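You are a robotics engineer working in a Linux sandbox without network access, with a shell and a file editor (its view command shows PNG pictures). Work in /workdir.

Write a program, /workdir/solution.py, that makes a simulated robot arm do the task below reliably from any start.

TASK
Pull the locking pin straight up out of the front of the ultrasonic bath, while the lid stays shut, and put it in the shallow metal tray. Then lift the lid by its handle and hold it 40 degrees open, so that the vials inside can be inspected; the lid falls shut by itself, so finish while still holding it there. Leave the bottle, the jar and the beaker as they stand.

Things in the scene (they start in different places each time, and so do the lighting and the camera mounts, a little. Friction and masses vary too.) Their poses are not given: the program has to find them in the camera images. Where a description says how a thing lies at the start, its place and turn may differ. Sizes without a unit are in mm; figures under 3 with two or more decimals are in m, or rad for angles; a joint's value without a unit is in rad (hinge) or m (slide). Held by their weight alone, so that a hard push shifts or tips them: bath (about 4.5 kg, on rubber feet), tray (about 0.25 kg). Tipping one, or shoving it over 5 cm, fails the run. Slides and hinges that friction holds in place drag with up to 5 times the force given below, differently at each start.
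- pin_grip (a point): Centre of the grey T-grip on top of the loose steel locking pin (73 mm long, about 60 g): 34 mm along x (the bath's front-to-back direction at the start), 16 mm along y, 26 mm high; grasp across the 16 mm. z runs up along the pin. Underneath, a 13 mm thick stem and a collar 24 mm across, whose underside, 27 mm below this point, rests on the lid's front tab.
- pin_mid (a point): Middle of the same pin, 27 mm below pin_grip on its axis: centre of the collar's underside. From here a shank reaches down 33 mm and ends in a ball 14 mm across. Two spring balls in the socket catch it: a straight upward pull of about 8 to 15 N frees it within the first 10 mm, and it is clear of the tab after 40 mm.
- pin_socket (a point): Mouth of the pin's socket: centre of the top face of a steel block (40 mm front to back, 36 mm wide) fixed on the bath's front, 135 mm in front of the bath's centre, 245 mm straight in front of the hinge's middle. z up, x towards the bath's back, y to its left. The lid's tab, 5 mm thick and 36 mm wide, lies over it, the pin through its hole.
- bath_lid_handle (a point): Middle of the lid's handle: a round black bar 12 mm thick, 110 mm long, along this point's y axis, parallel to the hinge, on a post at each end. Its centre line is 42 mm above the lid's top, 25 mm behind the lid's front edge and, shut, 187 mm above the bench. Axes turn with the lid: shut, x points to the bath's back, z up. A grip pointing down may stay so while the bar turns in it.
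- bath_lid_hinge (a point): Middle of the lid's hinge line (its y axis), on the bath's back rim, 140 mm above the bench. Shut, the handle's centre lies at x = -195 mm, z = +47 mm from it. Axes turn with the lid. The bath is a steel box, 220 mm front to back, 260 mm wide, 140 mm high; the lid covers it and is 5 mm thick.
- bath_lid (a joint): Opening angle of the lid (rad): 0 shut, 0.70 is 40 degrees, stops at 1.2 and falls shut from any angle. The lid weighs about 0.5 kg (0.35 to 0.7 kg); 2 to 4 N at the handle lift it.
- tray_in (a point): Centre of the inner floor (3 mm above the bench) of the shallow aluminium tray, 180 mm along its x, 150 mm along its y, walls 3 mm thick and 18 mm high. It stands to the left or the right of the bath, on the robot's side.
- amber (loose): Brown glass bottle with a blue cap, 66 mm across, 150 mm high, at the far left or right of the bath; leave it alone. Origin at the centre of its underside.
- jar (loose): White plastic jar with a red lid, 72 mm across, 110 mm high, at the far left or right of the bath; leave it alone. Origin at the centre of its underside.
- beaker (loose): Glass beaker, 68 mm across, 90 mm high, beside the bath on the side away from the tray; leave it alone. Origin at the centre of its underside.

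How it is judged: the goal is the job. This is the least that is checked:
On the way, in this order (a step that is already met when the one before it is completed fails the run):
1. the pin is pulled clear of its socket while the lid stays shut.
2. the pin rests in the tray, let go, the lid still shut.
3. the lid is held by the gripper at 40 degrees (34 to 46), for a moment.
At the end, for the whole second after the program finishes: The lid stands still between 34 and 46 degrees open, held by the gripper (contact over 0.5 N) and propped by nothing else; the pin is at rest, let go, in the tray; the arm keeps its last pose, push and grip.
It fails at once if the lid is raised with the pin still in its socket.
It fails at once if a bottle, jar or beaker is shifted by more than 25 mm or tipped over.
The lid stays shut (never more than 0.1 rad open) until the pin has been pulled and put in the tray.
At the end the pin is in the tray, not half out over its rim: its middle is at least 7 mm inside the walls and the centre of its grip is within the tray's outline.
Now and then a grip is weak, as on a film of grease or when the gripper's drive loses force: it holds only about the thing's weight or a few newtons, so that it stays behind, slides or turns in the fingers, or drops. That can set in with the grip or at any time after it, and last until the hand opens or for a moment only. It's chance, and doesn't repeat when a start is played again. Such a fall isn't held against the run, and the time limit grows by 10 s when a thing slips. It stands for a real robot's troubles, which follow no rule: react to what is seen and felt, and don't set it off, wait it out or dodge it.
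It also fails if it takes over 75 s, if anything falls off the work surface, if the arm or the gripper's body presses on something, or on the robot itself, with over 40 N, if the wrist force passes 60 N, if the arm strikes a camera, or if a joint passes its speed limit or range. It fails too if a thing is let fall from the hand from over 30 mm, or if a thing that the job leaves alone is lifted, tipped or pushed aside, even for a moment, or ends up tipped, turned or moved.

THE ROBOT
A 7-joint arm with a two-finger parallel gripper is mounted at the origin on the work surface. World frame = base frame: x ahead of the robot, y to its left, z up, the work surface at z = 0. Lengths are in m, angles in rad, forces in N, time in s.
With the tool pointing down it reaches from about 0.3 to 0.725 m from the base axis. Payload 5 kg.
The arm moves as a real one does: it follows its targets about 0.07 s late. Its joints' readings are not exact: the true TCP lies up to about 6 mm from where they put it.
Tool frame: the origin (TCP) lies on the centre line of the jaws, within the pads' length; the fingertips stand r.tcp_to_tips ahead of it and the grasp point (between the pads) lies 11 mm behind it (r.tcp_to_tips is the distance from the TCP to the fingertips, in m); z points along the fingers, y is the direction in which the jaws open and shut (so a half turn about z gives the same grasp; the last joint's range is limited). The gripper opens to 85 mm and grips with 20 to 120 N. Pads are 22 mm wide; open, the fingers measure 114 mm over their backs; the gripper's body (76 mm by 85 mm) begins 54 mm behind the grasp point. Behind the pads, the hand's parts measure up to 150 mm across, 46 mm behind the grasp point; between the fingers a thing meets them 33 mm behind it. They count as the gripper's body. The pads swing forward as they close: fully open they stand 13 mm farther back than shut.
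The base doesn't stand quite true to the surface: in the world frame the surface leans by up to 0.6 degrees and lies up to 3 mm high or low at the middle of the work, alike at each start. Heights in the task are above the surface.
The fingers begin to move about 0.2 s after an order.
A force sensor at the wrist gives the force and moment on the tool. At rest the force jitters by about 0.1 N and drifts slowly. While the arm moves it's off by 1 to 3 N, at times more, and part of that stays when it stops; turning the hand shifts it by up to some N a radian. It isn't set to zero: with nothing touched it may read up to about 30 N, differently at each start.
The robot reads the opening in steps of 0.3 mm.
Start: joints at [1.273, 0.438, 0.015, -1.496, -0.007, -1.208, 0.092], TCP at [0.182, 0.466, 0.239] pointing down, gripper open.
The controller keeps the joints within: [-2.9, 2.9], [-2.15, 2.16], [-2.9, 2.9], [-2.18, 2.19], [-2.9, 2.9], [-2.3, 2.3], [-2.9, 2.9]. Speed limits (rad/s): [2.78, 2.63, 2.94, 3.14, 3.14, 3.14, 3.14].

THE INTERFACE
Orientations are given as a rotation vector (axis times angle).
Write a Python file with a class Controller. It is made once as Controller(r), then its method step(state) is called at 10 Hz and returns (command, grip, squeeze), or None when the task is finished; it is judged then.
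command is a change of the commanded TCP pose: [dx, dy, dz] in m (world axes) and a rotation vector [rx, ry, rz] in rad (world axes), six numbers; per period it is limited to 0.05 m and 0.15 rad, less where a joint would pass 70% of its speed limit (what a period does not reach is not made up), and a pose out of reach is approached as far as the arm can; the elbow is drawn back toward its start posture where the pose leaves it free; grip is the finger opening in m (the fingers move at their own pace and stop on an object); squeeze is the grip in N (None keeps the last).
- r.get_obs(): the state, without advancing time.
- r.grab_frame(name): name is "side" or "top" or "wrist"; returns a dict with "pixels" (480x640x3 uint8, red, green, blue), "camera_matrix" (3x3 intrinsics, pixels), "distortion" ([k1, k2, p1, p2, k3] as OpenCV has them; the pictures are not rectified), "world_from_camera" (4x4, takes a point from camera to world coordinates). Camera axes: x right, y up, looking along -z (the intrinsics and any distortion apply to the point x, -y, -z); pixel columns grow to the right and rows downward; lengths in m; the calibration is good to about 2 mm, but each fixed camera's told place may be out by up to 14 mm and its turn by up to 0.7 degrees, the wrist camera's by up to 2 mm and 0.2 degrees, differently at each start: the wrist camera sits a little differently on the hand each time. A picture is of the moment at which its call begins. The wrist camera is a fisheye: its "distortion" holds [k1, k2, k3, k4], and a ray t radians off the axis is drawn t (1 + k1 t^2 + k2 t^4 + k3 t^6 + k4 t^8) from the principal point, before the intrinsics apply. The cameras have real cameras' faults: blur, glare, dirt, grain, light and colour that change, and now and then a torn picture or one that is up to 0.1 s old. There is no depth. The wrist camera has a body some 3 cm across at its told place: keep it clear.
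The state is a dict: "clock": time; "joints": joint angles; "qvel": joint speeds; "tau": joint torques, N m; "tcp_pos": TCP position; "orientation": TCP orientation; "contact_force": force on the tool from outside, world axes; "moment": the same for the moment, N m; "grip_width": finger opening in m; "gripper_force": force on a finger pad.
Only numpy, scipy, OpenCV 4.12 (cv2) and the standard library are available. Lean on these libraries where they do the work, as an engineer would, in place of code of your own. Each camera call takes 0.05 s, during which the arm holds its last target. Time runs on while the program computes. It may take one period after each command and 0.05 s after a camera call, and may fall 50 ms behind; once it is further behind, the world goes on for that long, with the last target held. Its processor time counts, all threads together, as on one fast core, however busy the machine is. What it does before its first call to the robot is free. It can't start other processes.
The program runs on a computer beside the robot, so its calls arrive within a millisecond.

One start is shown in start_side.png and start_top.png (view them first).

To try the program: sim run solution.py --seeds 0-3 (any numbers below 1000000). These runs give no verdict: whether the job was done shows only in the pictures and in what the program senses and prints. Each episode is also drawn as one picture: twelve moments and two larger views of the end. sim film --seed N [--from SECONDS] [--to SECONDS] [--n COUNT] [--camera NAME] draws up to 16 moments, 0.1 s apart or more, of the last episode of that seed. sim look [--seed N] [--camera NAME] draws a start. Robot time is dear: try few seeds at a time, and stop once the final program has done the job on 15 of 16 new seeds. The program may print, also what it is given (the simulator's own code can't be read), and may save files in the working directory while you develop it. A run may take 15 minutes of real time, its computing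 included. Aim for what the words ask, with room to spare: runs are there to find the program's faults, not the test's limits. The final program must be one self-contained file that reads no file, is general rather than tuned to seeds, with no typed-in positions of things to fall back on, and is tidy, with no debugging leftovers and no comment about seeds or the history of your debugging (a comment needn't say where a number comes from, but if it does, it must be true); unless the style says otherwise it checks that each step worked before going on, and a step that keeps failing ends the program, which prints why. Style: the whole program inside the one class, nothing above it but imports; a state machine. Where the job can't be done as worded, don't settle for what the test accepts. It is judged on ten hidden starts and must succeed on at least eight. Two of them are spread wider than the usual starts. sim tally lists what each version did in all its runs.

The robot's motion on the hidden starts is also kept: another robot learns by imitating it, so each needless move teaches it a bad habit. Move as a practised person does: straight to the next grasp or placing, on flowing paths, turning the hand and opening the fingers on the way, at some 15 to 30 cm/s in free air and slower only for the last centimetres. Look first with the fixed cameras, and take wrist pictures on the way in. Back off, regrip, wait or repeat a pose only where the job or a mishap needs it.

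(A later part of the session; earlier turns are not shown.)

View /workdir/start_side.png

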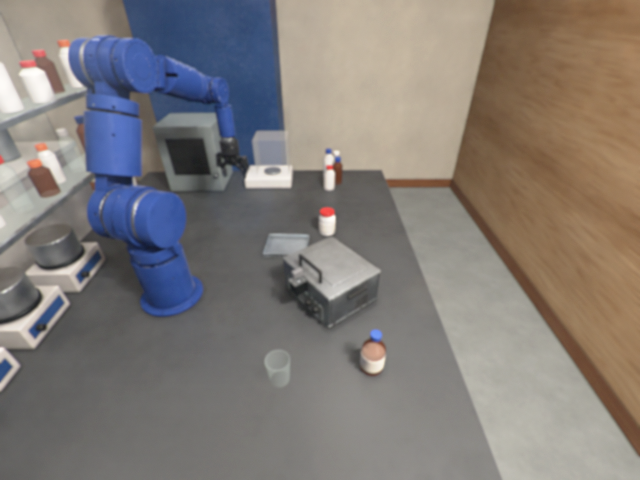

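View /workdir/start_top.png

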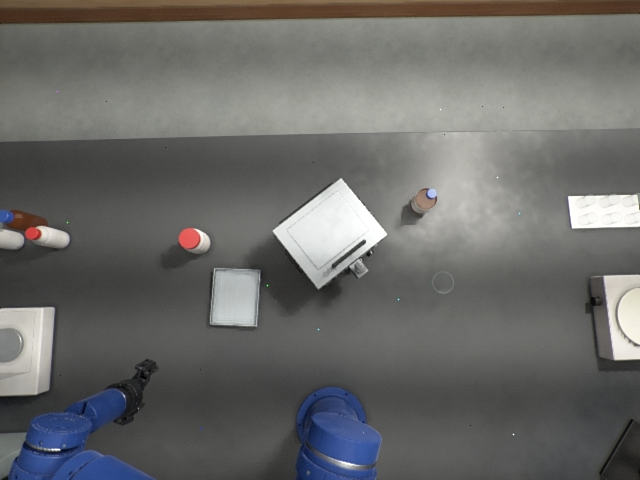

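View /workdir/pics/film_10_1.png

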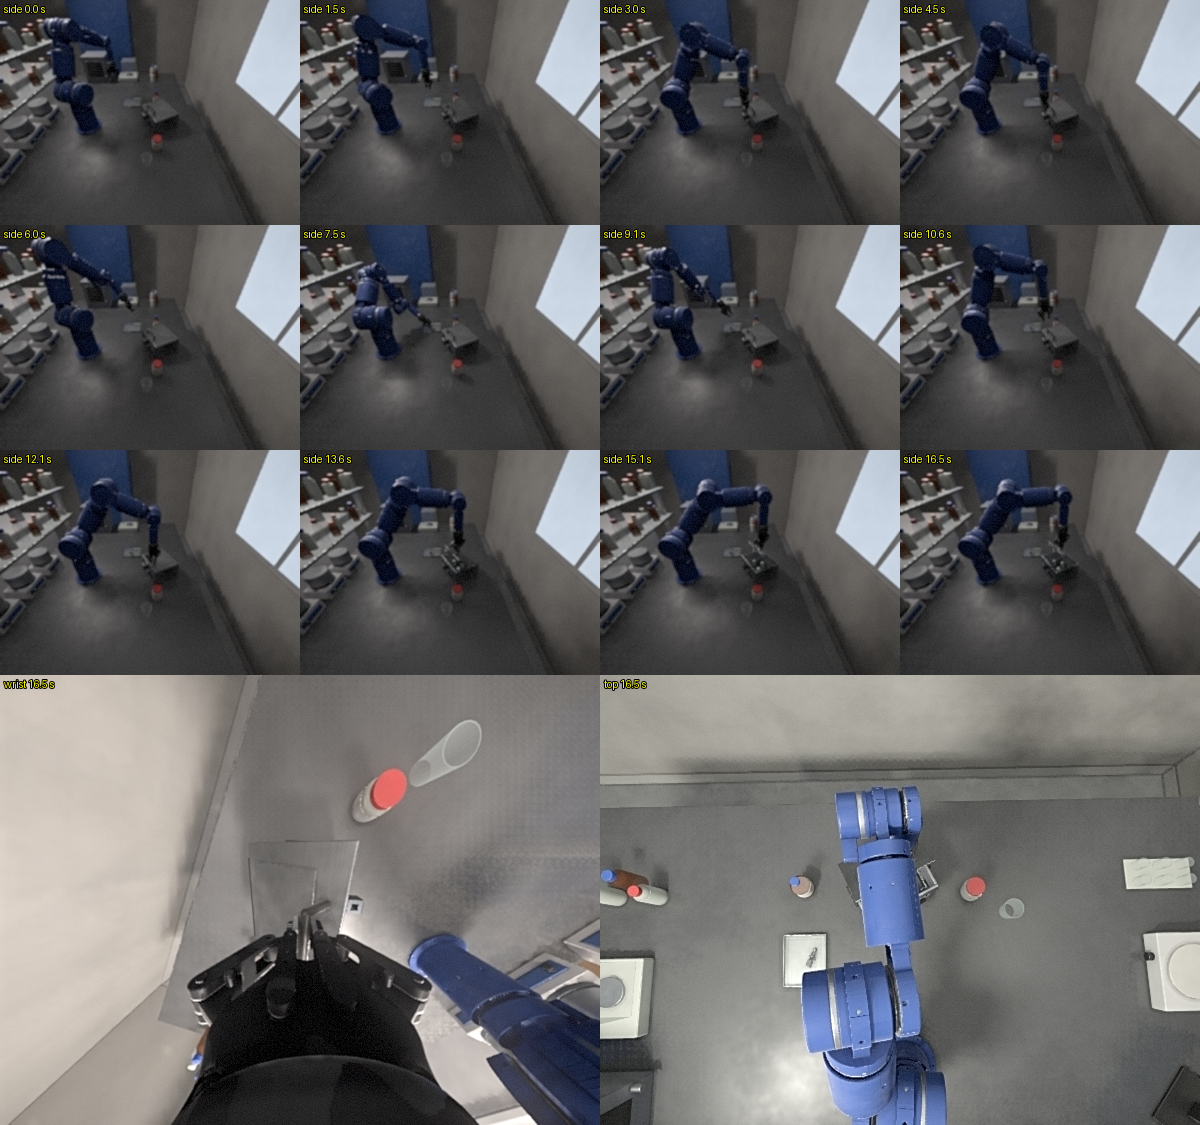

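```bash
cd /workdir; cat > t4.py <<'E'
import pickle,glob,cv2,numpy as np
rows=[]
for fn in sorted(glob.glob('data/run_*')):
    d=pickle.load(open(fn,'rb')); F=[f for f in d['F'] if f[0]>7]
    print([(round(f[0],1),f[2]) for f in F])
    rows.append(np.hstack([F[i][3]['pixels'][60:440,130:510,::-1] for i in (0,1,2,3,-2)]))
cv2.imwrite('m0.png',np.vstack(rows))
E
python3 t4.py
cat > t5.py <<'E'
import pickle,glob,cv2,numpy as np
from solution import *
from t3 import Rb
np.set_printoptions(precision=2,suppress=True,linewidth=200)
def posture(P,Q):
    w=P-Q.apply([0,0,.35])-(0,0,.331); r=np.hypot(w[:,0],w[:,1]); d=np.linalg.norm(w,axis=1)
    a,b=.42,.341
    el=np.arccos(np.clip((d*d-a*a-b*b)/(2*a*b),-1,1)); sh=np.arctan2(r,w[:,2])-np.arctan2(b*np.sin(el),a+b*np.cos(el))
    az=np.arctan2(w[:,1],w[:,0])
    M=(Rotation.from_euler('ZY',np.c_[az,sh+el]).inv()*Q*Rotation.from_euler('z',np.pi)).as_euler('ZYZ')
    return np.c_[az,sh,el,M]
d=pickle.load(open('data/s_0_1262.pk','rb'));st=d['st'];d=d['top'];d['world_from_camera'][2,3]=1.275
print(posture(st['tcp_pos'][None],Rotation.from_rotvec(st['orientation'][None])))
for i in range(10,50):
    r=Rb(); r.f=dict(d,pixels=cv2.imread(f'tops/t_{i}.png')[:,:,::-1].copy()); c=Controller(r); c.step(st)
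    yaw,tilt,dx,dy=(g.ravel() for g in np.meshgrid(np.radians(np.arange(-135,136,7.5)),np.radians([-45,45]),(-.03,0,.03),(-.02,0,.02)))
    z=0*yaw; Q=Rotation.from_euler('ZYX',np.c_[yaw,-tilt,z+np.pi])
    P=c.to_world(c.tray(),np.c_[dx,dy,z+.01])+.03*np.sign(tilt)[:,None]*np.c_[np.cos(yaw),np.sin(yaw),z]-Q.apply([0,0,.048])
    q=posture(P,Q); p0,r0=c.pin_grasp(); q0=posture(p0[None],Rotation.concatenate([r0]))
    cl=c.clearance(P,Q)
    cost=np.linalg.norm(q-q0,axis=1)+10*np.hypot(dx,dy)+100*np.maximum(.03-cl,0)+20*np.maximum(np.abs(q[:,2]-1.35)-.75,0)+10*np.maximum(.45-q[:,4],0)+10*np.maximum(q[:,4]-2.1,0)
    k=cost.argmin(); print(i,c.tray()[:2],round(np.hypot(*c.tray()[:2]),2),'psi',round(np.degrees(c.bath[3])),'yaw',round(np.degrees(yaw[k])),round(np.degrees(tilt[k])),q[k],round(cl[k],3),round(cost[k],2),np.round(c.scores,2))
E
python3 t5.py
```

View /workdir/m0.png

```text
[(8.1, 'wrist'), (8.4, 'wrist'), (8.8, 'wrist'), (9.1, 'wrist'), (9.4, 'wrist'), (9.8, 'wrist'), (10.1, 'wrist'), (10.5, 'wrist'), (14.6, 'wrist'), (14.6, 'top')]
[(8.2, 'wrist'), (8.5, 'wrist'), (8.8, 'wrist'), (9.2, 'wrist'), (9.6, 'wrist'), (9.9, 'wrist'), (10.3, 'wrist'), (10.8, 'wrist'), (14.9, 'wrist'), (14.9, 'top')]
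[(8.6, 'wrist'), (8.9, 'wrist'), (9.2, 'wrist'), (9.6, 'wrist'), (9.9, 'wrist'), (10.3, 'wrist'), (10.7, 'wrist'), (11.3, 'wrist'), (15.2, 'wrist'), (15.2, 'top')]
[[ 1.2   0.45  1.49  0.    1.21 -0.  ]]
10 [0.41 0.34] 0.53 psi 0 yaw -82 -45 [0.21 0.86 1.88 1.26 0.83 0.55] 0.03 1.4 [0.97 1.  ]
11 [0.51 0.24] 0.57 psi -39 yaw -30 -45 [0.19 1.31 0.72 0.49 1.75 0.64] 0.032 2.01 [0.87 0.9 ]
12 [0.59 0.3 ] 0.67 psi -30 yaw -45 45 [ 0.84  1.09  1.23 -0.92  1.1   2.18] 0.031 2.27 [0.99 1.  ]
13 [0.53 0.35] 0.63 psi 5 yaw -75 -45 [0.17 1.05 1.33 0.92 1.08 0.89] 0.044 1.62 [0.97 0.99]
14 [0.51 0.47] 0.7 psi 27 yaw -82 -45 [0.39 1.04 1.38 1.11 0.87 1.01] 0.03 1.97 [0.94 0.98]
15 [0.42 0.34] 0.54 psi -33 yaw -75 -45 [0.19 0.9  1.74 1.07 0.93 0.64] 0.03 1.16 [0.99 0.98]
16 [0.38 0.34] 0.51 psi 26 yaw 135 -45 [ 1.19  0.99  1.49 -0.78  1.17 -0.66] 0.096 1.59 [0.93 0.96]
17 [0.48 0.33] 0.58 psi 10 yaw 135 -45 [ 1.05  1.04  1.36 -0.84  1.16 -0.79] 0.105 1.58 [0.98 1.  ]
18 [0.58 0.4 ] 0.7 psi -11 yaw -30 45 [ 0.98  1.13  1.15 -0.95  1.05  2.07] 0.091 2.16 [0.91 0.99]
19 [0.32 0.26] 0.42 psi -35 yaw 0 -45 [0.42 1.11 1.18 0.29 1.58 0.31] 0.039 1.08 [0.93 1.  ]
20 [ 0.55 -0.38] 0.67 psi -22 yaw -135 -45 [-0.98  1.21  0.95  0.81  1.29  1.01] 0.11 1.89 [0.95 0.93]
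21 [ 0.4  -0.29] 0.5 psi -33 yaw -112 -45 [-1.04  1.06  1.3   0.61  1.36  0.6 ] 0.142 1.46 [0.93 0.96]
22 [0.42 0.36] 0.55 psi 7 yaw -68 -45 [0.25 0.95 1.61 0.98 1.01 0.7 ] 0.04 1.66 [0.98 0.98]
23 [0.45 0.39] 0.6 psi -36 yaw -60 -45 [0.29 1.05 1.33 0.85 1.16 0.82] 0.047 1.01 [0.95 1.  ]
24 [ 0.43 -0.27] 0.51 psi -8 yaw -128 -45 [-1.03  0.97  1.55  0.81  1.13  0.64] 0.097 1.63 [0.98 0.99]
25 [ 0.39 -0.4 ] 0.56 psi 9 yaw 82 -45 [-0.34  0.86  1.89 -1.38  0.78 -0.56] 0.033 1.47 [0.94 0.93]
26 [0.41 0.22] 0.47 psi 3 yaw -45 -45 [0.07 1.04 1.36 0.58 1.36 0.55] 0.036 1.35 [0.96 0.98]
27 [0.53 0.45] 0.7 psi -18 yaw -105 -45 [0.42 0.93 1.67 1.6  0.58 0.82] 0.04 1.75 [0.99 0.98]
28 [0.49 0.37] 0.61 psi -12 yaw -53 -45 [0.29 1.11 1.18 0.76 1.29 0.82] 0.03 1.86 [0.96 0.95]
29 [0.48 0.29] 0.56 psi 13 yaw 135 -45 [ 1.    0.99  1.5  -0.9   1.08 -0.74] 0.111 1.59 [0.98 0.99]
30 [ 0.45 -0.37] 0.59 psi -4 yaw 60 -45 [-0.25  1.05  1.33 -0.83  1.18 -0.8 ] 0.032 1.57 [0.96 0.8 ]
31 [0.45 0.28] 0.53 psi 12 yaw 120 -45 [ 0.99  1.05  1.34 -0.72  1.27 -0.69] 0.044 1.46 [0.95 0.99]
32 [ 0.61 -0.3 ] 0.68 psi -22 yaw -135 -45 [-0.81  1.11  1.19  0.92  1.1   1.  ] 0.038 1.92 [1.   0.98]
33 [0.49 0.41] 0.64 psi 2 yaw -98 -45 [0.34 0.9  1.76 1.5  0.68 0.72] 0.035 1.79 [0.99 0.99]
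34 [ 0.45 -0.37] 0.58 psi 7 yaw 68 -45 [-0.25  0.99  1.49 -0.94  1.05 -0.77] 0.03 1.32 [0.88 0.99]
35 [ 0.39 -0.39] 0.55 psi 16 yaw 30 -45 [-0.45  1.14  1.12 -0.63  1.43 -0.7 ] 0.03 1.64 [0.95 0.99]
36 [0.52 0.45] 0.69 psi -6 yaw -75 -45 [0.39 1.06 1.31 1.02 0.97 1.  ] 0.028 2.03 [0.99 0.99]
37 [ 0.52 -0.28] 0.59 psi 9 yaw -135 -45 [-0.93  1.01  1.45  0.93  1.07  0.8 ] 0.062 1.77 [0.93 0.99]
38 [0.39 0.25] 0.46 psi -14 yaw -53 -45 [0.1  0.97 1.55 0.7  1.21 0.56] 0.03 1.13 [0.96 0.99]
39 [ 0.45 -0.41] 0.61 psi 13 yaw 68 -45 [-0.32  1.02  1.41 -0.95  1.04 -0.85] 0.063 1.59 [0.93 0.99]
40 [ 0.43 -0.39] 0.58 psi -25 yaw -135 -45 [-1.16  1.1   1.22  0.76  1.28  0.8 ] 0.17 1.61 [0.96 1.  ]
41 [0.45 0.44] 0.63 psi 34 yaw 135 -45 [ 1.16  1.22  0.93 -0.73  1.4  -0.92] 0.159 1.65 [0.96 0.99]
42 [ 0.47 -0.34] 0.58 psi -17 yaw -128 -45 [-1.04  1.1   1.22  0.75  1.28  0.79] 0.104 1.5 [0.97 0.98]
43 [ 0.39 -0.4 ] 0.56 psi 7 yaw 82 -45 [-0.35  0.86  1.87 -1.37  0.78 -0.58] 0.037 1.47 [0.98 1.  ]
44 [ 0.54 -0.35] 0.64 psi 34 yaw 38 45 [-0.99  1.07  1.29  0.92  1.08 -2.22] 0.061 1.91 [0.96 0.97]
45 [0.4  0.38] 0.55 psi 1 yaw -60 -45 [0.3  0.98 1.53 0.9  1.08 0.72] 0.111 1.53 [0.99 0.99]
46 [ 0.51 -0.39] 0.65 psi -15 yaw -135 -45 [-1.04  1.18  1.02  0.79  1.3   0.95] 0.118 1.84 [0.94 0.98]
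47 [0.45 0.37] 0.58 psi -19 yaw -38 -45 [0.36 1.16 1.07 0.65 1.43 0.74] 0.029 1.88 [0.97 0.98]
48 [ 0.4  -0.36] 0.54 psi 1 yaw -135 -45 [-1.17  1.02  1.41  0.78  1.2   0.7 ] 0.111 1.69 [0.95 0.99]
49 [0.34 0.4 ] 0.53 psi 1 yaw -53 -45 [0.38 0.95 1.59 0.89 1.07 0.66] 0.03 1.24 [0.98 0.98]
```

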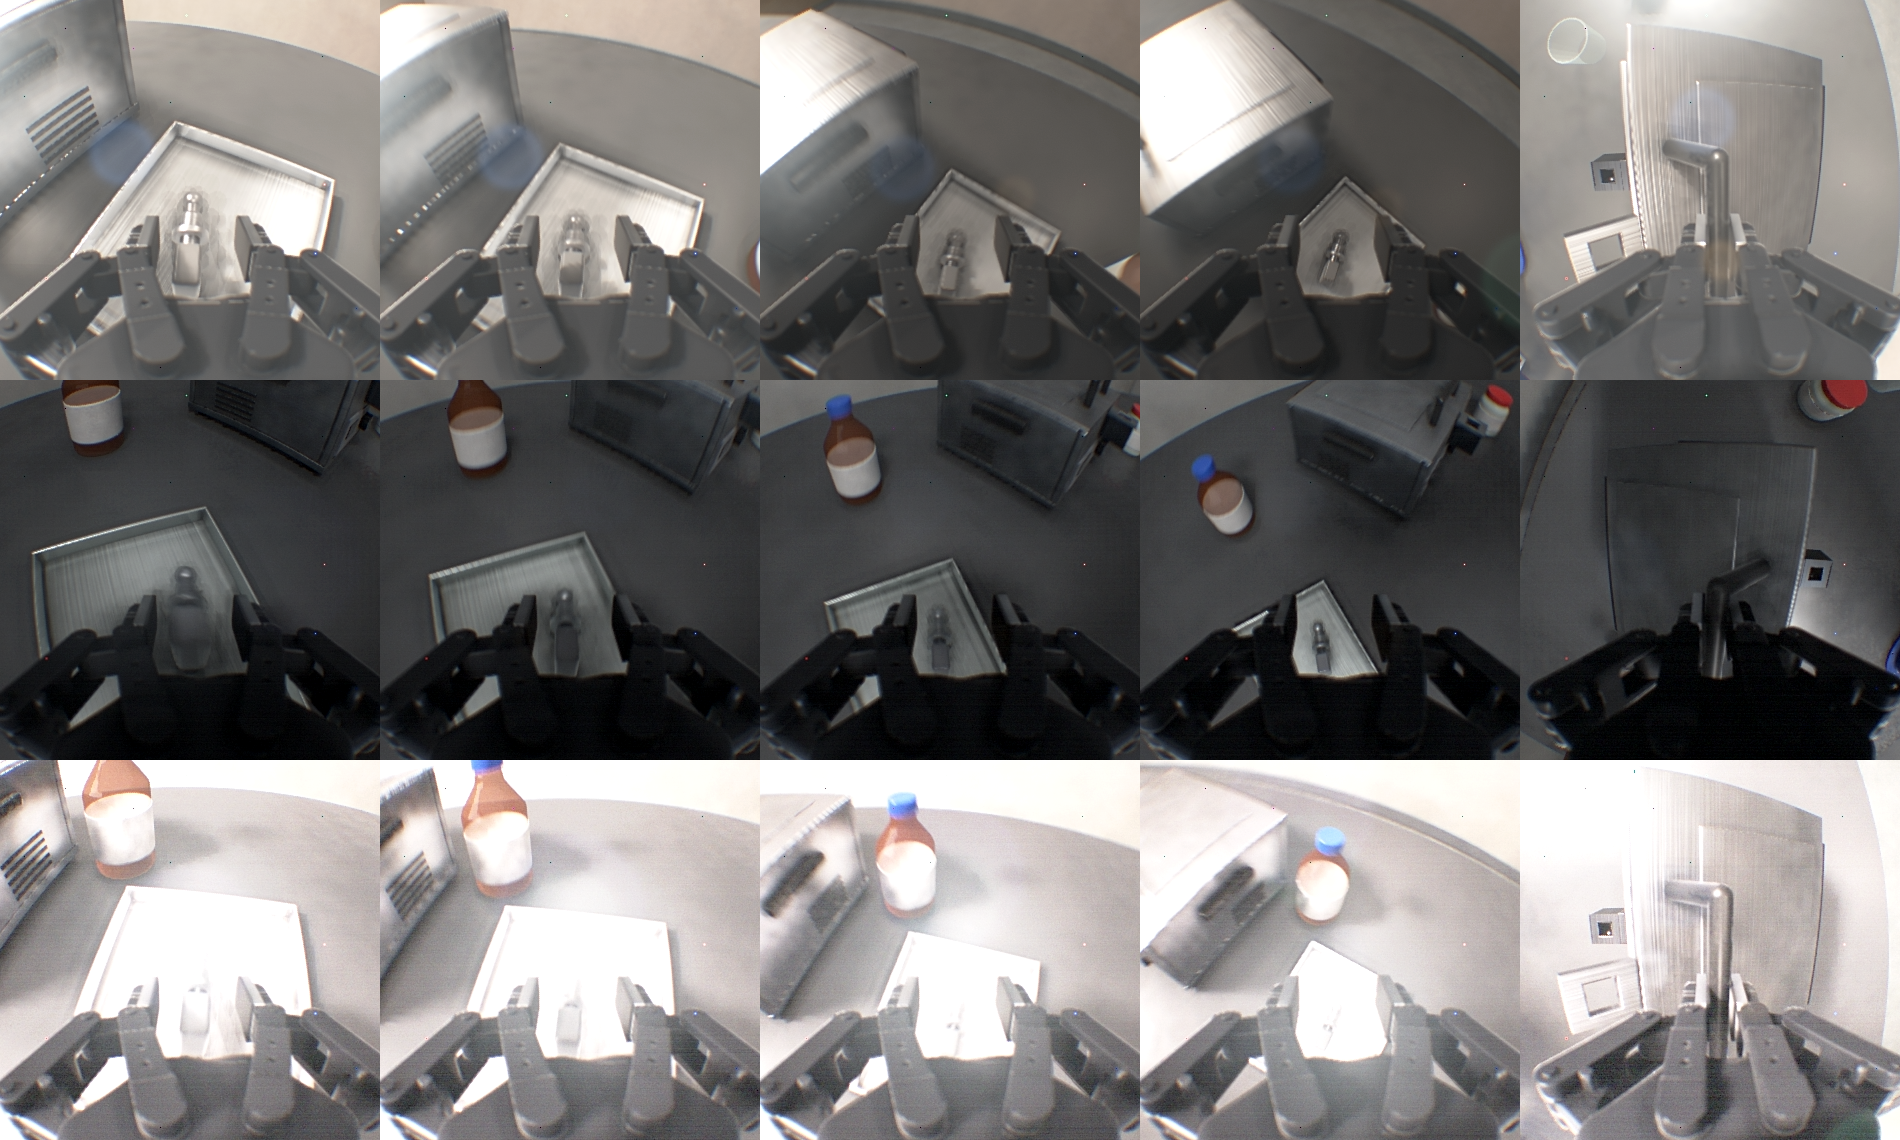

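```bash
cd /workdir; python3 - <<'E'
s=open('solution.py').read()
vision=s[s.index('    # ------------------------------------------------------------------ vision'):]
head='''from collections import deque

import cv2
import numpy as np
from scipy.spatial.transform import Rotation


class Controller:
    """Pulls the bath's locking pin, lays it in the tray, then holds the lid open.

    A state machine: each state is a method that runs once a period and may enter another.

        survey > approach > grip_pin > carry_pin > set_down > release
               > approach > grip_handle > lift_lid > hold_lid

    After a slip: approach again, search_pin > reach_pin > grip_pin, or lower_lid.
    States plan routes (one hand pose a period), which step() plays back.
    The pose of a thing is (x, y, z, yaw), where z is the height of what it stands on.
    """

    PERIOD = 0.1
    MAX_TRIES = 5
    UP = np.array([0.0, 0.0, 1.0])

    # The bath, in its own frame (from its centre; x to the back, y to the left).
    LID_SIZE = (0.220, 0.260)
    LID_TOP = 0.145
    PIN_GRIP = np.array([-0.135, 0.0, 0.172])
    HANDLE = np.array([-0.085, 0.0, 0.187])
    HINGE = np.array([0.110, 0.0, 0.140])
    BAR_RADIUS = 0.006
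    OPEN_ANGLE = np.radians(40)

    TRAY_SIZE = (0.183, 0.153)
    TRAY_RIM = 0.018
    TRAY_FLOOR = 0.003

    # The pin. The hand leans one way to pull it and the other way at the tray, so that
    # the pin is set down slanted and has little way to sink when it is let go.
    BALL_RADIUS = 0.007
    GRIP_TO_BALL = 0.053
    GRIP_TO_TCP = 0.003
    PULL_TILT = np.radians(-16)
    LAY_TILT = np.radians(29)

    # The hand and the arm. The link lengths are fitted to joint and TCP readings.
    TCP_TO_GRASP = 0.011
    SHOULDER_HEIGHT, UPPER_ARM, FOREARM, WRIST_TO_TCP = 0.331, 0.420, 0.341, 0.351
    NARROW, WIDE = 0.045, 0.070
    TRAVEL_HEIGHT = 0.265
    SPEED, ACCELERATION, TURN_RATE, JOINT_RATE = 0.28, 0.6, 1.0, 1.4

    def __init__(self, r):
        cv2.setNumThreads(1)
        self.r = r
        self.state, self.ticks = self.survey, 0
        self.tries = {}
        self.route = deque()
        self.pos = self.rot = self.previous = None
        self.opening, self.squeeze = 0.085, 40.0
        self.forces = deque(maxlen=2)
        self.widths = deque(maxlen=2)
        self.hand = self.hand_spheres()
        self.bath_sighted = False
        self.loose_pin = None

    # ------------------------------------------------------------------ state machine

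    def step(self, state):
        self.obs = state
        self.tcp = np.array(state["tcp_pos"])
        self.attitude = Rotation.from_rotvec(state["orientation"])
        self.forces.append(np.array(state["contact_force"]))
        self.widths.append(state["grip_width"])
        if self.pos is None:
            self.pos, self.rot = self.previous = self.tcp.copy(), self.attitude
        self.ticks += 1
        self.state()
        if self.state is None:
            return None
        pos, rot = self.route.popleft() if self.route else (self.pos, self.rot)
        move = self.shorten(pos - self.pos, 0.045)
        turn = self.shorten((rot * self.rot.inv()).as_rotvec(), 0.14)
        self.previous = self.pos, self.rot
        self.pos, self.rot = self.pos + move, Rotation.from_rotvec(turn) * self.rot
        return np.r_[move, turn], self.opening, self.squeeze

    def enter(self, state):
        self.state, self.ticks = state, 0

    def stop(self, why):
        print(why)
        self.state = None

    def may_retry(self, what):
        """Counts a failure; ends the program if that step keeps failing."""
        self.tries[what] = self.tries.get(what, 0) + 1
        if self.tries[what] >= self.MAX_TRIES:
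            self.stop(f"Giving up: {what}, {self.MAX_TRIES} times.")
            return False
        print(f"{self.obs['clock']:.1f} s: {what}.")
        return True

    # ------------------------------------------------------------------ states: getting there

    def survey(self):
        """Finds the bath, the tray and the bystanders with the top camera."""
        frame = self.look("top")
        bath, bath_score = self.find_rectangle(
            frame, self.LID_SIZE, self.LID_TOP, (0.6, 0.0), 0.32, 0.005,
            np.radians(np.arange(-72, 73, 3)))
        tray, tray_score = self.find_rectangle(
            frame, self.TRAY_SIZE, self.TRAY_RIM, (0.45, 0.0), 0.62, 0.005,
            np.radians(np.arange(-44, 45, 4)),
            lambda x, y: (np.hypot(x - bath[0], y - bath[1]) > 0.18) & (x > 0.15) & (np.hypot(x, y) < 0.85))
        self.bystanders = self.find_bystanders(frame)
        second = self.look("top")
        self.bath, bath_found = self.fit_edges(second, bath, self.lid_edges)
        self.tray_from_top, tray_found = self.fit_edges(second, tray, self.tray_edges)
        self.bath_from_top = self.bath.copy()
        self.scores = bath_score, tray_score, bath_found, tray_found
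        if min(bath_score, tray_score) > 0.5 and min(bath_found, tray_found) > 0.4:
            self.start_approach(self.pin_grasp, self.grip_pin)
        else:
            self.may_retry("the top camera does not show the bath and the tray")

    def start_approach(self, grasp, then):
        self.grasp, self.after_approach = grasp, then
        self.sightings, self.agreed = 0, False
        self.opening = max(self.NARROW, min(self.opening, self.WIDE) * (self.loose_pin is not None))
        pos, rot = grasp()
        self.plan_hop(pos, rot, self.TRAVEL_HEIGHT + 0.01, slow_end=(0.06, 0.14))
        self.enter(self.approach)

    def approach(self):
        """Flies to a grasp on the bath, correcting it from wrist pictures on the way in."""
        self.follow_arm()
        goal = self.grasp()[0]
        aside, above = np.linalg.norm((self.tcp - goal)[:2]), self.tcp[2] - goal[2]
        if aside < 0.2:
            self.opening = self.NARROW
        if not self.agreed and above > 0.04 and aside < (0.02 if self.sightings else 0.13):
            if self.sight_bath():
                self.sightings += 1
                self.agreed = self.sightings > 1 and np.linalg.norm(self.grasp()[0] - goal) < 0.004
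                self.retarget(*self.grasp())
            elif not self.bath_sighted and self.route[0][0][2] < goal[2] + 0.07:
                self.route.appendleft((self.pos, self.rot))
                self.may_retry("the wrist camera does not show the bath")
                return
        if len(self.route) <= 2:
            self.opening = 0.0
            self.enter(self.after_approach)

    def gripping(self, narrowest, widest):
        """Runs a grip: None while the fingers close, then whether they hold something that wide."""
        if self.ticks <= 3:
            self.force_zero = np.mean(self.forces, axis=0)
            return None
        self.give_way(self.rot.apply([[0, 1, 0]]))
        if self.ticks < 15 and (np.ptp(self.widths) > 0.002 or self.widths[-1] > widest):
            return None
        return narrowest < self.widths[-1] < widest and self.obs["gripper_force"] > 0.25 * self.squeeze

    # ------------------------------------------------------------------ states: the pin

    def pin_grasp(self):
        pos = self.to_world(self.bath, self.PIN_GRIP) - self.GRIP_TO_TCP * self.UP
        return pos, self.hand_rotation(self.bath[3], self.PULL_TILT)

    def grip_pin(self):
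        held = self.gripping(0.009, 0.038)
        if held:
            self.pulled_from = self.tcp[2]
            self.lay_pos, rot = self.choose_laying_pose()
            self.plan_hop(self.lay_pos + 0.010 * self.UP, rot, self.TRAVEL_HEIGHT, straight_start=0.068,
                          slow_start=(0.010, 0.05), slow_end=(0.015, 0.07), end_speed=0.03)
            self.enter(self.carry_pin)
        elif held is not None and self.may_retry("the fingers did not get hold of the pin"):
            if self.loose_pin is None and self.widths[-1] > 0.009:
                self.start_approach(self.pin_grasp, self.grip_pin)
            else:
                self.start_search()

    def carry_pin(self):
        """Pulls the pin straight up and takes it to just above the tray's floor."""
        descending = len(self.route) < 10 and self.tcp[2] < self.lay_pos[2] + 0.04
        if self.tcp[2] > self.pulled_from + 0.05 or descending:
            self.follow_arm()
        if self.widths[-1] < 0.006:
            self.pin_lost()
        elif not descending:
            self.force_zero = np.mean(self.forces, axis=0)
        elif self.force()[2] > 7 or not self.route:
            self.route.clear()
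            self.enter(self.set_down)
            self.set_down()

    def pin_lost(self):
        if not self.may_retry("the pin slipped from the fingers"):
            return
        over_socket = np.linalg.norm((self.tcp - self.pin_grasp()[0])[:2]) < 0.01
        if self.loose_pin is None and over_socket and self.tcp[2] < self.pulled_from + 0.062:
            self.start_approach(self.pin_grasp, self.grip_pin)
        else:
            self.start_search()

    def set_down(self):
        """Lowers the pin until it is felt to touch, or must be on the floor by its height."""
        if self.widths[-1] < 0.006:
            self.pin_lost()
        elif self.force()[2] > 3.5 or self.tcp[2] < self.lowest:
            self.route.append((np.r_[self.pos[:2], self.tcp[2]], self.rot))
            self.opening = self.NARROW if self.widths[-1] < 0.03 else self.widths[-1] + 0.02
            self.enter(self.release)
        elif self.ticks > 40:
            self.stop("Giving up: the arm does not get down to the tray.")
        else:
            self.route.append((self.pos - 0.0025 * self.UP, self.rot))

    def release(self):
        if self.ticks >= 3 and self.widths[-1] > self.opening - 0.006:
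            self.start_lid()
        elif self.ticks > 20:
            self.stop("Giving up: the fingers do not open.")

    # ------------------------------------------------------------------ states: a dropped pin

#SEARCH#
    # ------------------------------------------------------------------ states: the lid

    def start_lid(self):
        """Picks the way round to take the handle that moves the joints least, and sets off."""
        end = self.to_world(self.bath, self.HINGE + self.handle_arm(self.OPEN_ANGLE))
        radius = np.hypot(end[0], end[1])
        lean = np.arcsin(np.clip((radius - 0.64) / self.WRIST_TO_TCP, 0, 0.22))
        self.handle_lean = Rotation.from_rotvec(lean * np.cross(end, self.UP) / radius)
        now = self.posture(self.pos, self.rot)
        costs = {}
        for self.handle_turn in (-np.pi / 2, np.pi / 2):
            joints = self.posture(*self.handle_grasp())
            costs[self.handle_turn] = np.linalg.norm(joints - now) + self.strain(joints)[0]
        self.handle_turn = min(costs, key=costs.get)
        self.start_approach(self.handle_grasp, self.grip_handle)

    def handle_arm(self, angle):
        """From the hinge to the handle, in the bath's frame, with the lid open by angle."""
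        return Rotation.from_euler("y", angle).apply(self.HANDLE - self.HINGE)

    def handle_grasp(self):
        rot = self.handle_lean * self.hand_rotation(self.bath[3] + self.handle_turn)
        return self.to_world(self.bath, self.HANDLE) + rot.apply([0, 0, self.TCP_TO_GRASP]), rot

    def grip_handle(self):
        self.squeeze = 30.0
        held = self.gripping(0.008, 0.016)
        if held:
            self.shut_tcp = self.tcp.copy()
            self.plan_swing(0.0, self.OPEN_ANGLE)
            self.enter(self.lift_lid)
        elif held is not None and self.may_retry("the fingers did not get hold of the handle"):
            self.start_approach(self.handle_grasp, self.grip_handle)

    def lid_angle(self):
        """The lid's opening angle as told by the place of the hand that holds it."""
        shut = self.handle_arm(0.0)
        arm = shut + self.to_local(self.bath, self.tcp) - self.to_local(self.bath, self.shut_tcp)
        return np.arctan2(arm[2], -arm[0]) - np.arctan2(shut[2], -shut[0])

    def plan_swing(self, start, end):
        """Sets a route along the handle's arc."""
        u = np.linspace(0, 1, 5 + int(15 * abs(end - start)))[1:]
        arms = self.handle_arm(start + (end - start) * u * u * (3 - 2 * u)) - self.handle_arm(start)
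        self.route = deque((p, self.rot) for p in self.to_world(np.r_[self.pos, self.bath[3]], arms))

    def ease_hinge(self):
        """Gives way to the forces that load the hinge instead of turning the lid; returns their size."""
        arm = self.handle_arm(self.lid_angle())
        axes = self.to_world(np.r_[0, 0, 0, self.bath[3]], [arm / np.linalg.norm(arm), (0, 1, 0)])
        self.give_way(axes)
        return np.linalg.norm(axes @ self.force())

    def handle_held(self):
        """Checks the grip on the handle, and starts the recovery if it has failed."""
        if 0.007 < self.widths[-1] < 0.018:
            return True
        if self.may_retry("the handle slipped in the fingers"):
            if self.widths[-1] <= 0.007:
                self.start_approach(self.handle_grasp, self.grip_handle)
            else:
                self.plan_swing(self.lid_angle(), 0.0)
                self.enter(self.lower_lid)
        return False

    def lift_lid(self):
        if self.handle_held():
            self.ease_hinge()
            if not self.route:
                self.enter(self.hold_lid)

    def hold_lid(self):
        """Finishes once the lid is held at rest at the right angle with the hinge unstrained."""
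        if not self.handle_held():
            return
        load = self.ease_hinge()
        if self.ticks < 5 or (load > 5 and self.ticks < 20):
            return
        angle = self.lid_angle()
        if abs(angle - self.OPEN_ANGLE) < np.radians(2.5):
            self.stop(f"Done: the pin is in the tray and the lid is held {np.degrees(angle):.0f} degrees open.")
        elif self.may_retry("the lid is not at its angle"):
            self.plan_swing(angle, self.OPEN_ANGLE)
            self.enter(self.lift_lid)

    def lower_lid(self):
        """Shuts the lid gently, in order to take a fresh grip."""
        self.ease_hinge()
        if self.widths[-1] <= 0.007 or self.lid_angle() < 0.02 or self.ticks > 20:
            self.start_approach(self.handle_grasp, self.grip_handle)

    # ------------------------------------------------------------------ motion

    @staticmethod
    def hand_rotation(yaw, tilt=0.0):
        """The hand pointing down with its x axis at yaw, then tilted to point that way."""
        return Rotation.from_euler("ZYX", np.stack(np.broadcast_arrays(yaw, -tilt, np.pi), axis=-1))

    @staticmethod
    def to_world(pose, points):
        c, s = np.cos(pose[3]), np.sin(pose[3])
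        return np.asarray(points) @ np.array([[c, s, 0], [-s, c, 0], [0, 0, 1]]) + pose[:3]

    @staticmethod
    def to_local(pose, points):
        c, s = np.cos(pose[3]), np.sin(pose[3])
        return (np.asarray(points) - pose[:3]) @ np.array([[c, -s, 0], [s, c, 0], [0, 0, 1]])

    @staticmethod
    def shorten(vector, length):
        return vector * min(1.0, length / (np.linalg.norm(vector) + 1e-12))

    def plan_hop(self, pos, rot, height, straight_start=0.03, **pace):
        """Sets a route that rises to height, crosses over and comes straight down on pos."""
        points, blends = [np.r_[pos[:2], height], pos], [max(height - pos[2] - 0.035, 0.0)]
        rise = height - self.pos[2]
        if rise > 0.05:
            points.insert(0, np.r_[self.pos[:2], height])
            blends.insert(0, np.clip(rise - straight_start, 0.0, 0.15))
        blends[-1] = min(blends[-1], 0.15)
        straight_end = 0.6 * (height - pos[2]) if pos[2] > self.LID_TOP else 0.05
        self.plan(points, blends, rot, (straight_start * (rise > 0.05), straight_end), **pace)

    def plan(self, points, blends, rot, unturned=(0.0, 0.0), slow_start=(0.0, 1.0),
             slow_end=(0.0, 1.0), end_speed=0.0):
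        """Sets a route through points, each corner rounded over its length in blends.

        The hand turns to rot on the way, except over the first and last lengths in unturned.
        slow_start and slow_end are (length, speed) of a gentle first and last stretch.
        """
        corners = np.array([self.pos, *points])
        legs = np.diff(corners, axis=0)
        lengths = np.linalg.norm(legs, axis=1) + 1e-9
        cuts = np.r_[0.0, blends, 0.0]
        legs *= (np.minimum(1, lengths / (cuts[:-1] + cuts[1:] + 1e-9)) / lengths)[:, None]
        t = np.linspace(0, 1, 60)[:, None]
        curves = [corners[i] + cuts[i] * (t ** 2 * legs[i] - (1 - t) ** 2 * legs[i - 1])
                  for i in range(1, len(legs))]
        path = np.vstack([corners[0], *curves, corners[-1]])
        along = np.r_[0, np.cumsum(np.linalg.norm(np.diff(path, axis=0), axis=1) + 1e-7)]
        s, ds = np.linspace(0, along[-1], 150, retstep=True)
        path = np.column_stack([np.interp(s, along, p) for p in path.T])

        spin = (rot * self.rot.inv()).as_rotvec()
        margins = np.array(unturned) * min(1, 0.7 * s[-1] / (sum(unturned) + 1e-9))
        u = np.clip((s - margins[0]) / (s[-1] - margins.sum()), 0, 1)
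        turned = 0.5 * u + 0.5 * u * u * (3 - 2 * u)
        joints = np.unwrap(self.posture(path, Rotation.from_rotvec(turned[:, None] * spin) * self.rot), axis=0)

        bend = np.linalg.norm(np.gradient(np.gradient(path, ds, axis=0), ds, axis=0), axis=1)
        speed = 1 / np.max([np.full_like(s, 1 / self.SPEED),
                            np.sqrt(bend / (1.5 * self.ACCELERATION)),
                            np.gradient(turned, ds) * np.linalg.norm(spin) / self.TURN_RATE,
                            np.abs(np.gradient(joints, ds, axis=0)).max(axis=1) / self.JOINT_RATE,
                            (s < slow_start[0]) / slow_start[1],
                            (s[-1] - s < slow_end[0]) / slow_end[1]], axis=0)
        speed[0], speed[-1] = 0.0, end_speed
        speed = np.sqrt((speed ** 2 + 2 * self.ACCELERATION * np.abs(s[:, None] - s)).min(axis=1))
        times = np.r_[0, np.cumsum(2 * ds / (speed[1:] + speed[:-1]))]
        at = np.interp(np.linspace(0, times[-1], int(times[-1] / self.PERIOD) + 2)[1:], times, s)
        positions = np.column_stack([np.interp(at, s, p) for p in path.T])
        rotations = Rotation.from_rotvec(np.interp(at, s, turned)[:, None] * spin) * self.rot
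        self.route = deque((p, rotations[i]) for i, p in enumerate(positions))

    def retarget(self, pos, rot):
        """Bends the rest of the route so that it ends at the given pose."""
        shift = pos - self.route[-1][0]
        spin = (rot * self.route[-1][1].inv()).as_rotvec()
        ramp = np.minimum(1, np.arange(1, len(self.route) + 1) / min(4, len(self.route)))
        self.route = deque((p + k * shift, Rotation.from_rotvec(k * spin) * q)
                           for k, (p, q) in zip(ramp, self.route))

    def follow_arm(self):
        """Corrects the tally of the commanded pose when the arm has been unable to keep up with it."""
        pos, rot = self.previous
        move, turn = self.pos - pos, (self.rot * rot.inv()).as_rotvec()
        shift = self.tcp - pos - 0.3 * move
        spin = (self.attitude * rot.inv()).as_rotvec() - 0.3 * turn
        shift -= self.shorten(shift, 0.004 + 0.4 * np.linalg.norm(move))
        spin -= self.shorten(spin, 0.015 + 0.4 * np.linalg.norm(turn))
        self.pos, self.rot = self.pos + 0.5 * shift, Rotation.from_rotvec(0.5 * spin) * self.rot

    def force(self):
        return self.forces[-1] - self.force_zero

    def give_way(self, axes):
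        """Moves the hand, and what is left of its route, with the force along each of axes."""
        push = axes @ self.force()
        push -= np.clip(push, -1.5, 1.5)
        shift = np.clip(6e-5 * push, -0.0015, 0.0015) @ axes
        self.route = deque((p + shift, q) for p, q in self.route or [(self.pos, self.rot)])

    # ------------------------------------------------------------------ reach and clearance

    def posture(self, positions, rotations):
        """Approximate base, shoulder, elbow and three wrist angles for each hand pose, elbow up."""
        wrists = np.atleast_2d(positions - rotations.apply([0, 0, self.WRIST_TO_TCP]))
        out, up = np.hypot(wrists[:, 0], wrists[:, 1]), wrists[:, 2] - self.SHOULDER_HEIGHT
        a, b = self.UPPER_ARM, self.FOREARM
        base = np.arctan2(wrists[:, 1], wrists[:, 0])
        elbow = np.arccos(np.clip((out ** 2 + up ** 2 - a * a - b * b) / (2 * a * b), -1, 1))
        shoulder = np.arctan2(out, up) - np.arctan2(b * np.sin(elbow), a + b * np.cos(elbow))
        forearm = Rotation.from_euler("ZY", np.c_[base, shoulder + elbow])
        wrist = forearm.inv() * rotations * Rotation.from_euler("z", np.pi)
        return np.c_[base, shoulder, elbow, wrist.as_euler("ZYZ")]

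    @staticmethod
    def strain(joints):
        """Penalty for postures near a joint's limit, full stretch or a straight wrist."""
        free = np.clip(joints, (-2.5, -2.0, 0.6, -2.3, 0.45, -2.3), (2.5, 2.0, 2.02, 2.3, 2.1, 2.3))
        return 20 * np.abs(joints - free).sum(axis=1)

    @staticmethod
    def hand_spheres():
        """Spheres (x, y, z, radius) in the tool frame that stand for the hand and its camera."""
        spheres = [(0.07, -0.007, -0.134, 0.025)]
        for side in (-1, 1):
            spheres += [(0, side * 0.025, -0.008, 0.014), (0, side * 0.04, -0.035, 0.02),
                        (0, side * 0.055, -0.06, 0.022)]
        spheres += [(0, 0, -z, 0.052) for z in (0.10, 0.14, 0.18, 0.22)]
        spheres += [(0, 0, -z, 0.075) for z in (0.27, 0.35)]
        return np.array(spheres)

    def clearance(self, positions, rotations):
        """Least gap between the hand and the bath or a bystander, for each hand pose."""
        centres = positions[:, None] + self.hand[:, :3] @ rotations.as_matrix().transpose(0, 2, 1)
        local = self.to_local(self.bath, centres)
        gaps = []
        for middle, half in (((0, 0, 0), (0.118, 0.14, self.LID_TOP)),
                             ((self.PIN_GRIP[0], 0, 0), (0.02, 0.018, self.LID_TOP)),
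                             (self.HANDLE, (0.006, 0.06, 0.006))):
            gaps.append(np.linalg.norm(np.maximum(np.abs(local - middle) - half, 0), axis=2))
        for top in self.bystanders + self.top_camera_error():
            aside = np.linalg.norm(centres[..., :2] - top[:2], axis=2) - 0.04
            gaps.append(np.hypot(np.maximum(aside, 0), np.maximum(centres[..., 2] - top[2], 0)))
        return (np.min(gaps, axis=0) - self.hand[:, 3]).min(axis=1)

    def top_camera_error(self):
        """What to add to a place seen by the top camera, as learnt from the bath."""
        return (self.bath - self.bath_from_top)[:3]

    def tray(self):
        return self.tray_from_top + np.r_[self.top_camera_error(), 0]

    def choose_laying_pose(self):
        """The hand pose that rests the pin in the tray with little turning and room around the hand."""
        grids = np.meshgrid(np.radians(np.arange(-150, 151, 7.5)), (-0.03, 0, 0.03), (-0.02, 0, 0.02))
        yaw, dx, dy = (g.ravel() for g in grids)
        spots = self.to_world(self.tray(), np.c_[dx, dy, np.full_like(dx, self.TRAY_FLOOR)])
        if self.loose_pin is None:
            rotations = self.hand_rotation(yaw, self.LAY_TILT)
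            axes = self.hand_rotation(yaw, self.LAY_TILT - self.PULL_TILT).apply(self.UP)
            balls = spots + np.c_[0.025 * np.cos(yaw), 0.025 * np.sin(yaw), np.full_like(yaw, self.BALL_RADIUS)]
            positions = balls - (self.GRIP_TO_BALL - self.GRIP_TO_TCP) * axes
        else:
            rotations = Rotation.from_euler("z", yaw) * self.rot
            positions = spots + (self.tcp[2] - self.loose_pin[2]) * self.UP
        joints = self.posture(positions, rotations)
        clear = self.clearance(positions, rotations)
        cost = ((rotations * self.rot.inv()).magnitude() + 10 * np.hypot(dx, dy) + self.strain(joints)
                + 0.5 * np.linalg.norm(joints - self.posture(self.pos, self.rot), axis=1)
                + 100 * np.maximum(0.035 - clear, 0))
        best = int(np.argmin(cost))
        self.lay_info = np.r_[np.degrees(yaw[best]), dx[best], dy[best], clear[best], cost[best], joints[best]]
        self.lowest = positions[best, 2] - 0.012
        return positions[best], rotations[best]

'''
search='''    def start_search(self):
        self.opening = self.WIDE
        self.plan([np.r_[self.pos[:2], self.TRAVEL_HEIGHT + 0.01]], [], self.hand_rotation(np.arctan2(self.pos[1], self.pos[0])))
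        self.enter(self.search_pin)

    def search_pin(self):
        if not self.route and self.ticks > 12:
            self.look("wrist"); self.look("top"); self.look("side")
            self.stop("searched")

'''
vision=vision.replace("def fit_edges(self, frame, pose, model, free_height=True)","def fit_edges(self, frame, pose, model)").replace("0.1 if free_height else",'0.1 if frame["fisheye"] else')
vision=vision.replace("if np.array_equal(guess, self.bath_from_top):","if not self.bath_sighted:").replace("        self.bath = pose\n","        self.bath, self.bath_sighted = pose, True\n")
open('solution.py','w').write(head.replace('#SEARCH#\n',search)+vision)
E
cat > t5.py <<'E'
import pickle,glob,cv2,numpy as np,time
from solution import *
from t3 import Rb
np.set_printoptions(precision=2,suppress=True,linewidth=200)
d=pickle.load(open('data/s_0_1262.pk','rb'));st=d['st'];d=d['top'];d['world_from_camera'][2,3]=1.275
for i in range(10,50):
    r=Rb(); r.f=dict(d,pixels=cv2.imread(f'tops/t_{i}.png')[:,:,::-1].copy()); c=Controller(r); c.step(st); n=len(c.route)
    c.pos,c.rot=c.pin_grasp(); p,q=c.choose_laying_pose()
    c.plan_hop(p,q,.265,straight_start=.068)
    def chk():
        P=np.array([x[0] for x in c.route]);Q=Rotation.concatenate([x[1] for x in c.route]);J=c.posture(P,Q)
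        return np.r_[len(P),c.clearance(P,Q)[4:-4].min()*1000,J[:,2].max(),J[:,2].min(),J[:,4].min(),np.abs(J[:,5]).max()]
    a=chk(); c.pos,c.rot=p,q; c.start_lid()
    print(i,c.tray()[:2],round(np.degrees(c.bath[3])),c.lay_info,np.round(c.scores,2),n,a,chk())
E
python3 t5.py
```

```text
10 [0.41 0.34] 0 [-15.     0.     0.     0.14   2.12   1.03   0.73   1.88  -0.95   0.61   2.1 ] [0.97 1.   0.88 1.  ] 26 [26.   53.88  1.88  1.14  0.61  2.1 ] [27.   20.3   1.88  1.3   0.61  2.09]
11 [0.51 0.24] -39 [-45.     0.     0.     0.11   1.8    0.76   0.84   1.6   -0.72   0.83   2.07] [0.87 0.9  0.9  0.8 ] 29 [24.   51.39  1.6   1.39  0.83  2.07] [27.   20.59  1.61  1.34  0.83  2.25]
12 [0.59 0.3 ] -30 [-7.5   0.    0.    0.04  1.76  0.67  0.83  1.61 -0.86  0.48  1.53] [0.99 1.   0.98 0.85] 27 [25.   38.26  1.61  1.28  0.48  1.53] [31.   20.72  1.62  1.24  0.48  2.19]
13 [0.53 0.35] 5 [-7.5   0.    0.    0.13  2.06  0.82  0.8   1.69 -0.91  0.52  1.73] [0.97 0.99 0.99 0.82] 31 [31.   51.81  1.69  1.17  0.52  1.73] [31.   20.64  1.69  1.33  0.53  1.71]
14 [0.51 0.47] 27 [ 7.5   0.    0.    0.13  1.96  0.93  0.88  1.5  -0.77  0.53  1.43] [0.94 0.98 1.   0.98] 28 [32.   51.77  1.5   1.25  0.53  1.43] [31.   21.09  1.53  1.25  0.53  1.42]
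15 [0.42 0.34] -33 [-37.5    0.     0.     0.2    1.87   1.02   0.82   1.63  -0.68   0.87   2.17] [0.99 0.98 0.73 0.79] 28 [26.   52.34  1.63  1.3   0.87  2.17] [28.   21.36  1.63  1.4   0.87  2.23]
16 [0.38 0.34] 26 [-7.5   0.    0.    0.08  2.4   1.06  0.68  1.99 -1.09  0.53  2.17] [0.93 0.96 0.58 0.7 ] 25 [29.   51.77  1.99  1.52  0.53  2.17] [26.   20.38  1.99  1.63  0.54  2.15]
17 [0.48 0.33] 10 [-7.5   0.    0.    0.07  2.12  0.88  0.74  1.84 -1.03  0.5   1.92] [0.98 1.   1.   0.91] 27 [27.   51.41  1.84  1.15  0.5   1.92] [26.   20.94  1.84  1.31  0.5   1.91]
18 [0.58 0.4 ] -11 [-7.5   0.    0.    0.07  1.65  0.82  0.92  1.4  -0.72  0.64  1.51] [0.91 0.99 0.84 0.72] 25 [26.   52.78  1.4   1.12  0.64  1.51] [28.   21.61  1.5   1.05  0.64  2.  ]
19 [0.32 0.26] -35 [-30.     0.03   0.02   0.13   3.32   1.08   0.68   1.99  -0.87   0.69   2.35] [0.93 1.   0.84 1.  ] 28 [24.   52.51  1.99  1.2   0.69  2.35] [28.   21.5   1.99  1.31  0.69  2.38]
20 [ 0.55 -0.38] -22 [ 0.    0.    0.    0.07  1.94 -0.8   0.84  1.59  0.84  0.49 -1.51] [0.95 0.93 0.76 0.62] 29 [28.   53.61  1.59  1.33  0.49  1.51] [27.   21.78  1.67  1.3   0.49  1.5 ]
21 [ 0.4  -0.29] -33 [-90.     0.     0.     0.07   2.42  -0.27   0.68   2.    -1.04   0.57   2.23] [0.93 0.96 0.95 0.76] 29 [29.   51.86  2.    1.2   0.57  2.23] [27.   21.72  2.    1.32  0.58  2.21]
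22 [0.42 0.36] 7 [-7.5   0.    0.    0.15  2.31  1.02  0.73  1.87 -1.01  0.55  2.03] [0.98 0.98 1.   1.  ] 32 [34.   52.03  1.87  1.28  0.55  2.03] [34.   20.98  1.87  1.43  0.56  2.02]
23 [0.45 0.39] -36 [-37.5    0.     0.     0.15   1.82   1.02   0.93   1.39  -0.62   0.98   2.07] [0.95 1.   0.77 0.89] 29 [29.   52.99  1.39  1.01  0.98  2.07] [31.   20.67  1.39  1.17  0.99  2.22]
24 [ 0.43 -0.27] -8 [22.5   0.    0.    0.13  2.38 -0.91  0.69  1.96  1.01  0.59 -2.19] [0.98 0.99 1.   1.  ] 26 [29.   53.14  1.96  1.46  0.59  2.19] [27.   21.69  1.96  1.59  0.59  2.17]
25 [ 0.39 -0.4 ] 9 [15.    0.    0.    0.16  1.94 -1.12  0.78  1.74  0.83  0.7  -2.05] [0.94 0.93 0.58 0.81] 33 [25.   53.97  1.74  1.18  0.7   2.05] [27.   21.96  1.74  1.32  0.71  2.04]
26 [0.41 0.22] 3 [-37.5    0.     0.     0.15   2.67   0.88   0.69   1.97  -0.89   0.67   2.3 ] [0.96 0.98 0.64 1.  ] 32 [31.   51.8   1.97  1.25  0.67  2.3 ] [29.   21.08  1.97  1.41  0.68  2.29]
27 [0.53 0.45] -18 [-15.     0.     0.     0.16   1.68   0.95   0.98   1.27  -0.67   0.82   1.66] [0.99 0.98 0.96 0.98] 26 [28.   52.28  1.27  1.09  0.82  1.66] [29.   21.71  1.41  0.97  0.83  2.07]
28 [0.49 0.37] -12 [-15.     0.     0.     0.11   1.87   0.92   0.81   1.66  -0.84   0.65   1.87] [0.96 0.95 0.59 0.79] 26 [27.   53.23  1.66  1.47  0.65  1.87] [28.   21.49  1.75  1.4   0.65  1.9 ]
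29 [0.48 0.29] 13 [-15.     0.     0.     0.08   2.25   0.84   0.73   1.87  -1.02   0.53   2.  ] [0.98 0.99 1.   0.9 ] 28 [28.   51.9   1.87  1.39  0.53  2.  ] [26.   20.65  1.87  1.51  0.53  1.99]
30 [ 0.45 -0.37] -4 [ 7.5   0.    0.    0.17  2.07 -0.96  0.76  1.79  0.96  0.55 -1.91] [0.96 0.8  1.   0.76] 27 [29.   53.38  1.79  1.47  0.55  1.91] [29.   21.59  1.79  1.54  0.56  1.9 ]
31 [0.45 0.28] 12 [-15.     0.     0.     0.08   2.35   0.87   0.7    1.95  -1.09   0.52   2.11] [0.95 0.99 0.5  1.  ] 29 [28.   53.71  1.95  1.12  0.52  2.11] [26.   21.7   1.95  1.3   0.52  2.09]
32 [ 0.61 -0.3 ] -22 [-60.     0.     0.     0.06   1.86  -0.27   0.85   1.56  -0.81   0.49   1.46] [1.   0.98 0.99 1.  ] 26 [31.   51.85  1.56  1.31  0.49  1.46] [30.   20.58  1.65  1.26  0.49  2.1 ]
33 [0.49 0.41] 2 [ 0.    0.    0.    0.11  1.92  0.93  0.81  1.66 -0.89  0.52  1.68] [0.99 0.99 0.98 1.  ] 27 [30.   52.86  1.66  1.35  0.52  1.68] [30.   21.3   1.66  1.39  0.53  1.67]
34 [ 0.45 -0.37] 7 [15.    0.    0.    0.16  2.01 -1.    0.79  1.72  0.86  0.65 -1.96] [0.88 0.99 0.58 0.66] 28 [29.   52.36  1.72  1.31  0.65  1.96] [30.   20.49  1.72  1.44  0.66  1.95]
35 [ 0.39 -0.39] 16 [22.5   0.    0.    0.12  1.88 -1.11  0.8   1.68  0.76  0.78 -2.09] [0.95 0.99 0.87 1.  ] 32 [25.   52.9   1.68  1.39  0.78  2.09] [27.   21.59  1.68  1.42  0.78  2.12]
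36 [0.52 0.45] -6 [ 0.    0.    0.    0.12  1.73  0.92  0.89  1.47 -0.76  0.6   1.52] [0.99 0.99 1.   1.  ] 25 [28.   53.58  1.47  1.23  0.6   1.52] [29.   22.03  1.59  1.17  0.6   1.87]
37 [ 0.52 -0.28] 9 [30.    0.    0.    0.04  1.96 -0.79  0.81  1.65  0.81  0.71 -1.95] [0.93 0.99 1.   1.  ] 29 [25.   43.06  1.65  1.35  0.71  1.95] [25.   20.94  1.65  1.37  0.71  1.95]
38 [0.39 0.25] -14 [-30.     0.     0.02   0.14   2.45   0.99   0.7    1.95  -0.89   0.67   2.28] [0.96 0.99 0.97 0.89] 31 [29.   53.4   1.95  1.32  0.67  2.28] [30.   20.79  1.95  1.47  0.68  2.27]
39 [ 0.45 -0.41] 13 [15.    0.    0.    0.23  2.02 -1.02  0.85  1.58  0.78  0.72 -1.88] [0.93 0.99 0.58 0.55] 25 [34.   52.38  1.61  1.41  0.72  1.88] [34.   21.72  1.66  1.4   0.73  1.88]
40 [ 0.43 -0.39] -25 [ 0.    0.    0.    0.17  2.33 -1.01  0.74  1.84  1.02  0.5  -1.91] [0.96 1.   0.65 0.8 ] 29 [31.   53.26  1.84  1.1   0.5   1.91] [31.   20.74  1.83  1.27  0.5   1.9 ]
41 [0.45 0.44] 34 [82.5   0.    0.    0.08  2.15  0.55  0.79  1.7   0.93  0.49 -1.69] [0.96 0.99 0.98 1.  ] 29 [31.   52.87  1.7   1.01  0.49  1.69] [30.   21.57  1.7   1.16  0.49  2.1 ]
42 [ 0.47 -0.34] -17 [ 7.5   0.    0.    0.12  2.27 -0.89  0.74  1.84  1.02  0.51 -1.92] [0.97 0.98 0.98 0.74] 30 [28.   53.72  1.84  1.03  0.51  1.92] [27.   21.28  1.84  1.23  0.51  1.91]
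43 [ 0.39 -0.4 ] 7 [15.    0.    0.    0.16  1.95 -1.12  0.79  1.72  0.82  0.71 -2.03] [0.98 1.   1.   1.  ] 33 [26.   51.65  1.72  1.14  0.71  2.03] [27.   21.96  1.72  1.28  0.71  2.03]
44 [ 0.54 -0.35] 34 [30.    0.    0.    0.05  1.65 -0.86  0.92  1.4   0.69  0.85 -1.86] [0.96 0.97 1.   0.68] 32 [24.   48.34  1.63  1.25  0.85  1.86] [29.   20.76  1.71  1.38  0.85  1.85]
45 [0.4  0.38] 1 [-7.5   0.    0.    0.24  2.25  1.07  0.73  1.86 -0.97  0.58  2.04] [0.99 0.99 1.   1.  ] 32 [33.   54.06  1.86  1.22  0.58  2.04] [34.   21.23  1.86  1.39  0.58  2.02]
46 [ 0.51 -0.39] -15 [ 0.    0.    0.    0.11  1.96 -0.87  0.81  1.66  0.9   0.5  -1.64] [0.94 0.98 0.77 0.68] 29 [28.   53.3   1.66  1.32  0.5   1.64] [28.   20.61  1.66  1.36  0.5   1.63]
47 [0.45 0.37] -19 [-22.5    0.     0.     0.11   1.84   1.     0.81   1.65  -0.78   0.74   2.  ] [0.97 0.98 1.   0.96] 25 [25.   53.47  1.65  1.47  0.74  2.  ] [27.   21.98  1.71  1.39  0.75  2.1 ]
48 [ 0.4  -0.36] 1 [15.    0.    0.    0.12  2.06 -1.05  0.74  1.84  0.92  0.63 -2.09] [0.95 0.99 0.99 1.  ] 31 [26.   52.62  1.84  1.27  0.63  2.09] [26.   21.89  1.84  1.41  0.64  2.08]
49 [0.34 0.4 ] 1 [-7.5   0.    0.    0.2   2.13  1.2   0.72  1.88 -0.94  0.62  2.13] [0.98 0.98 1.   0.98] 26 [29.   51.93  1.88  1.36  0.62  2.13] [30.   20.47  1.88  1.5   0.63  2.12]
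```

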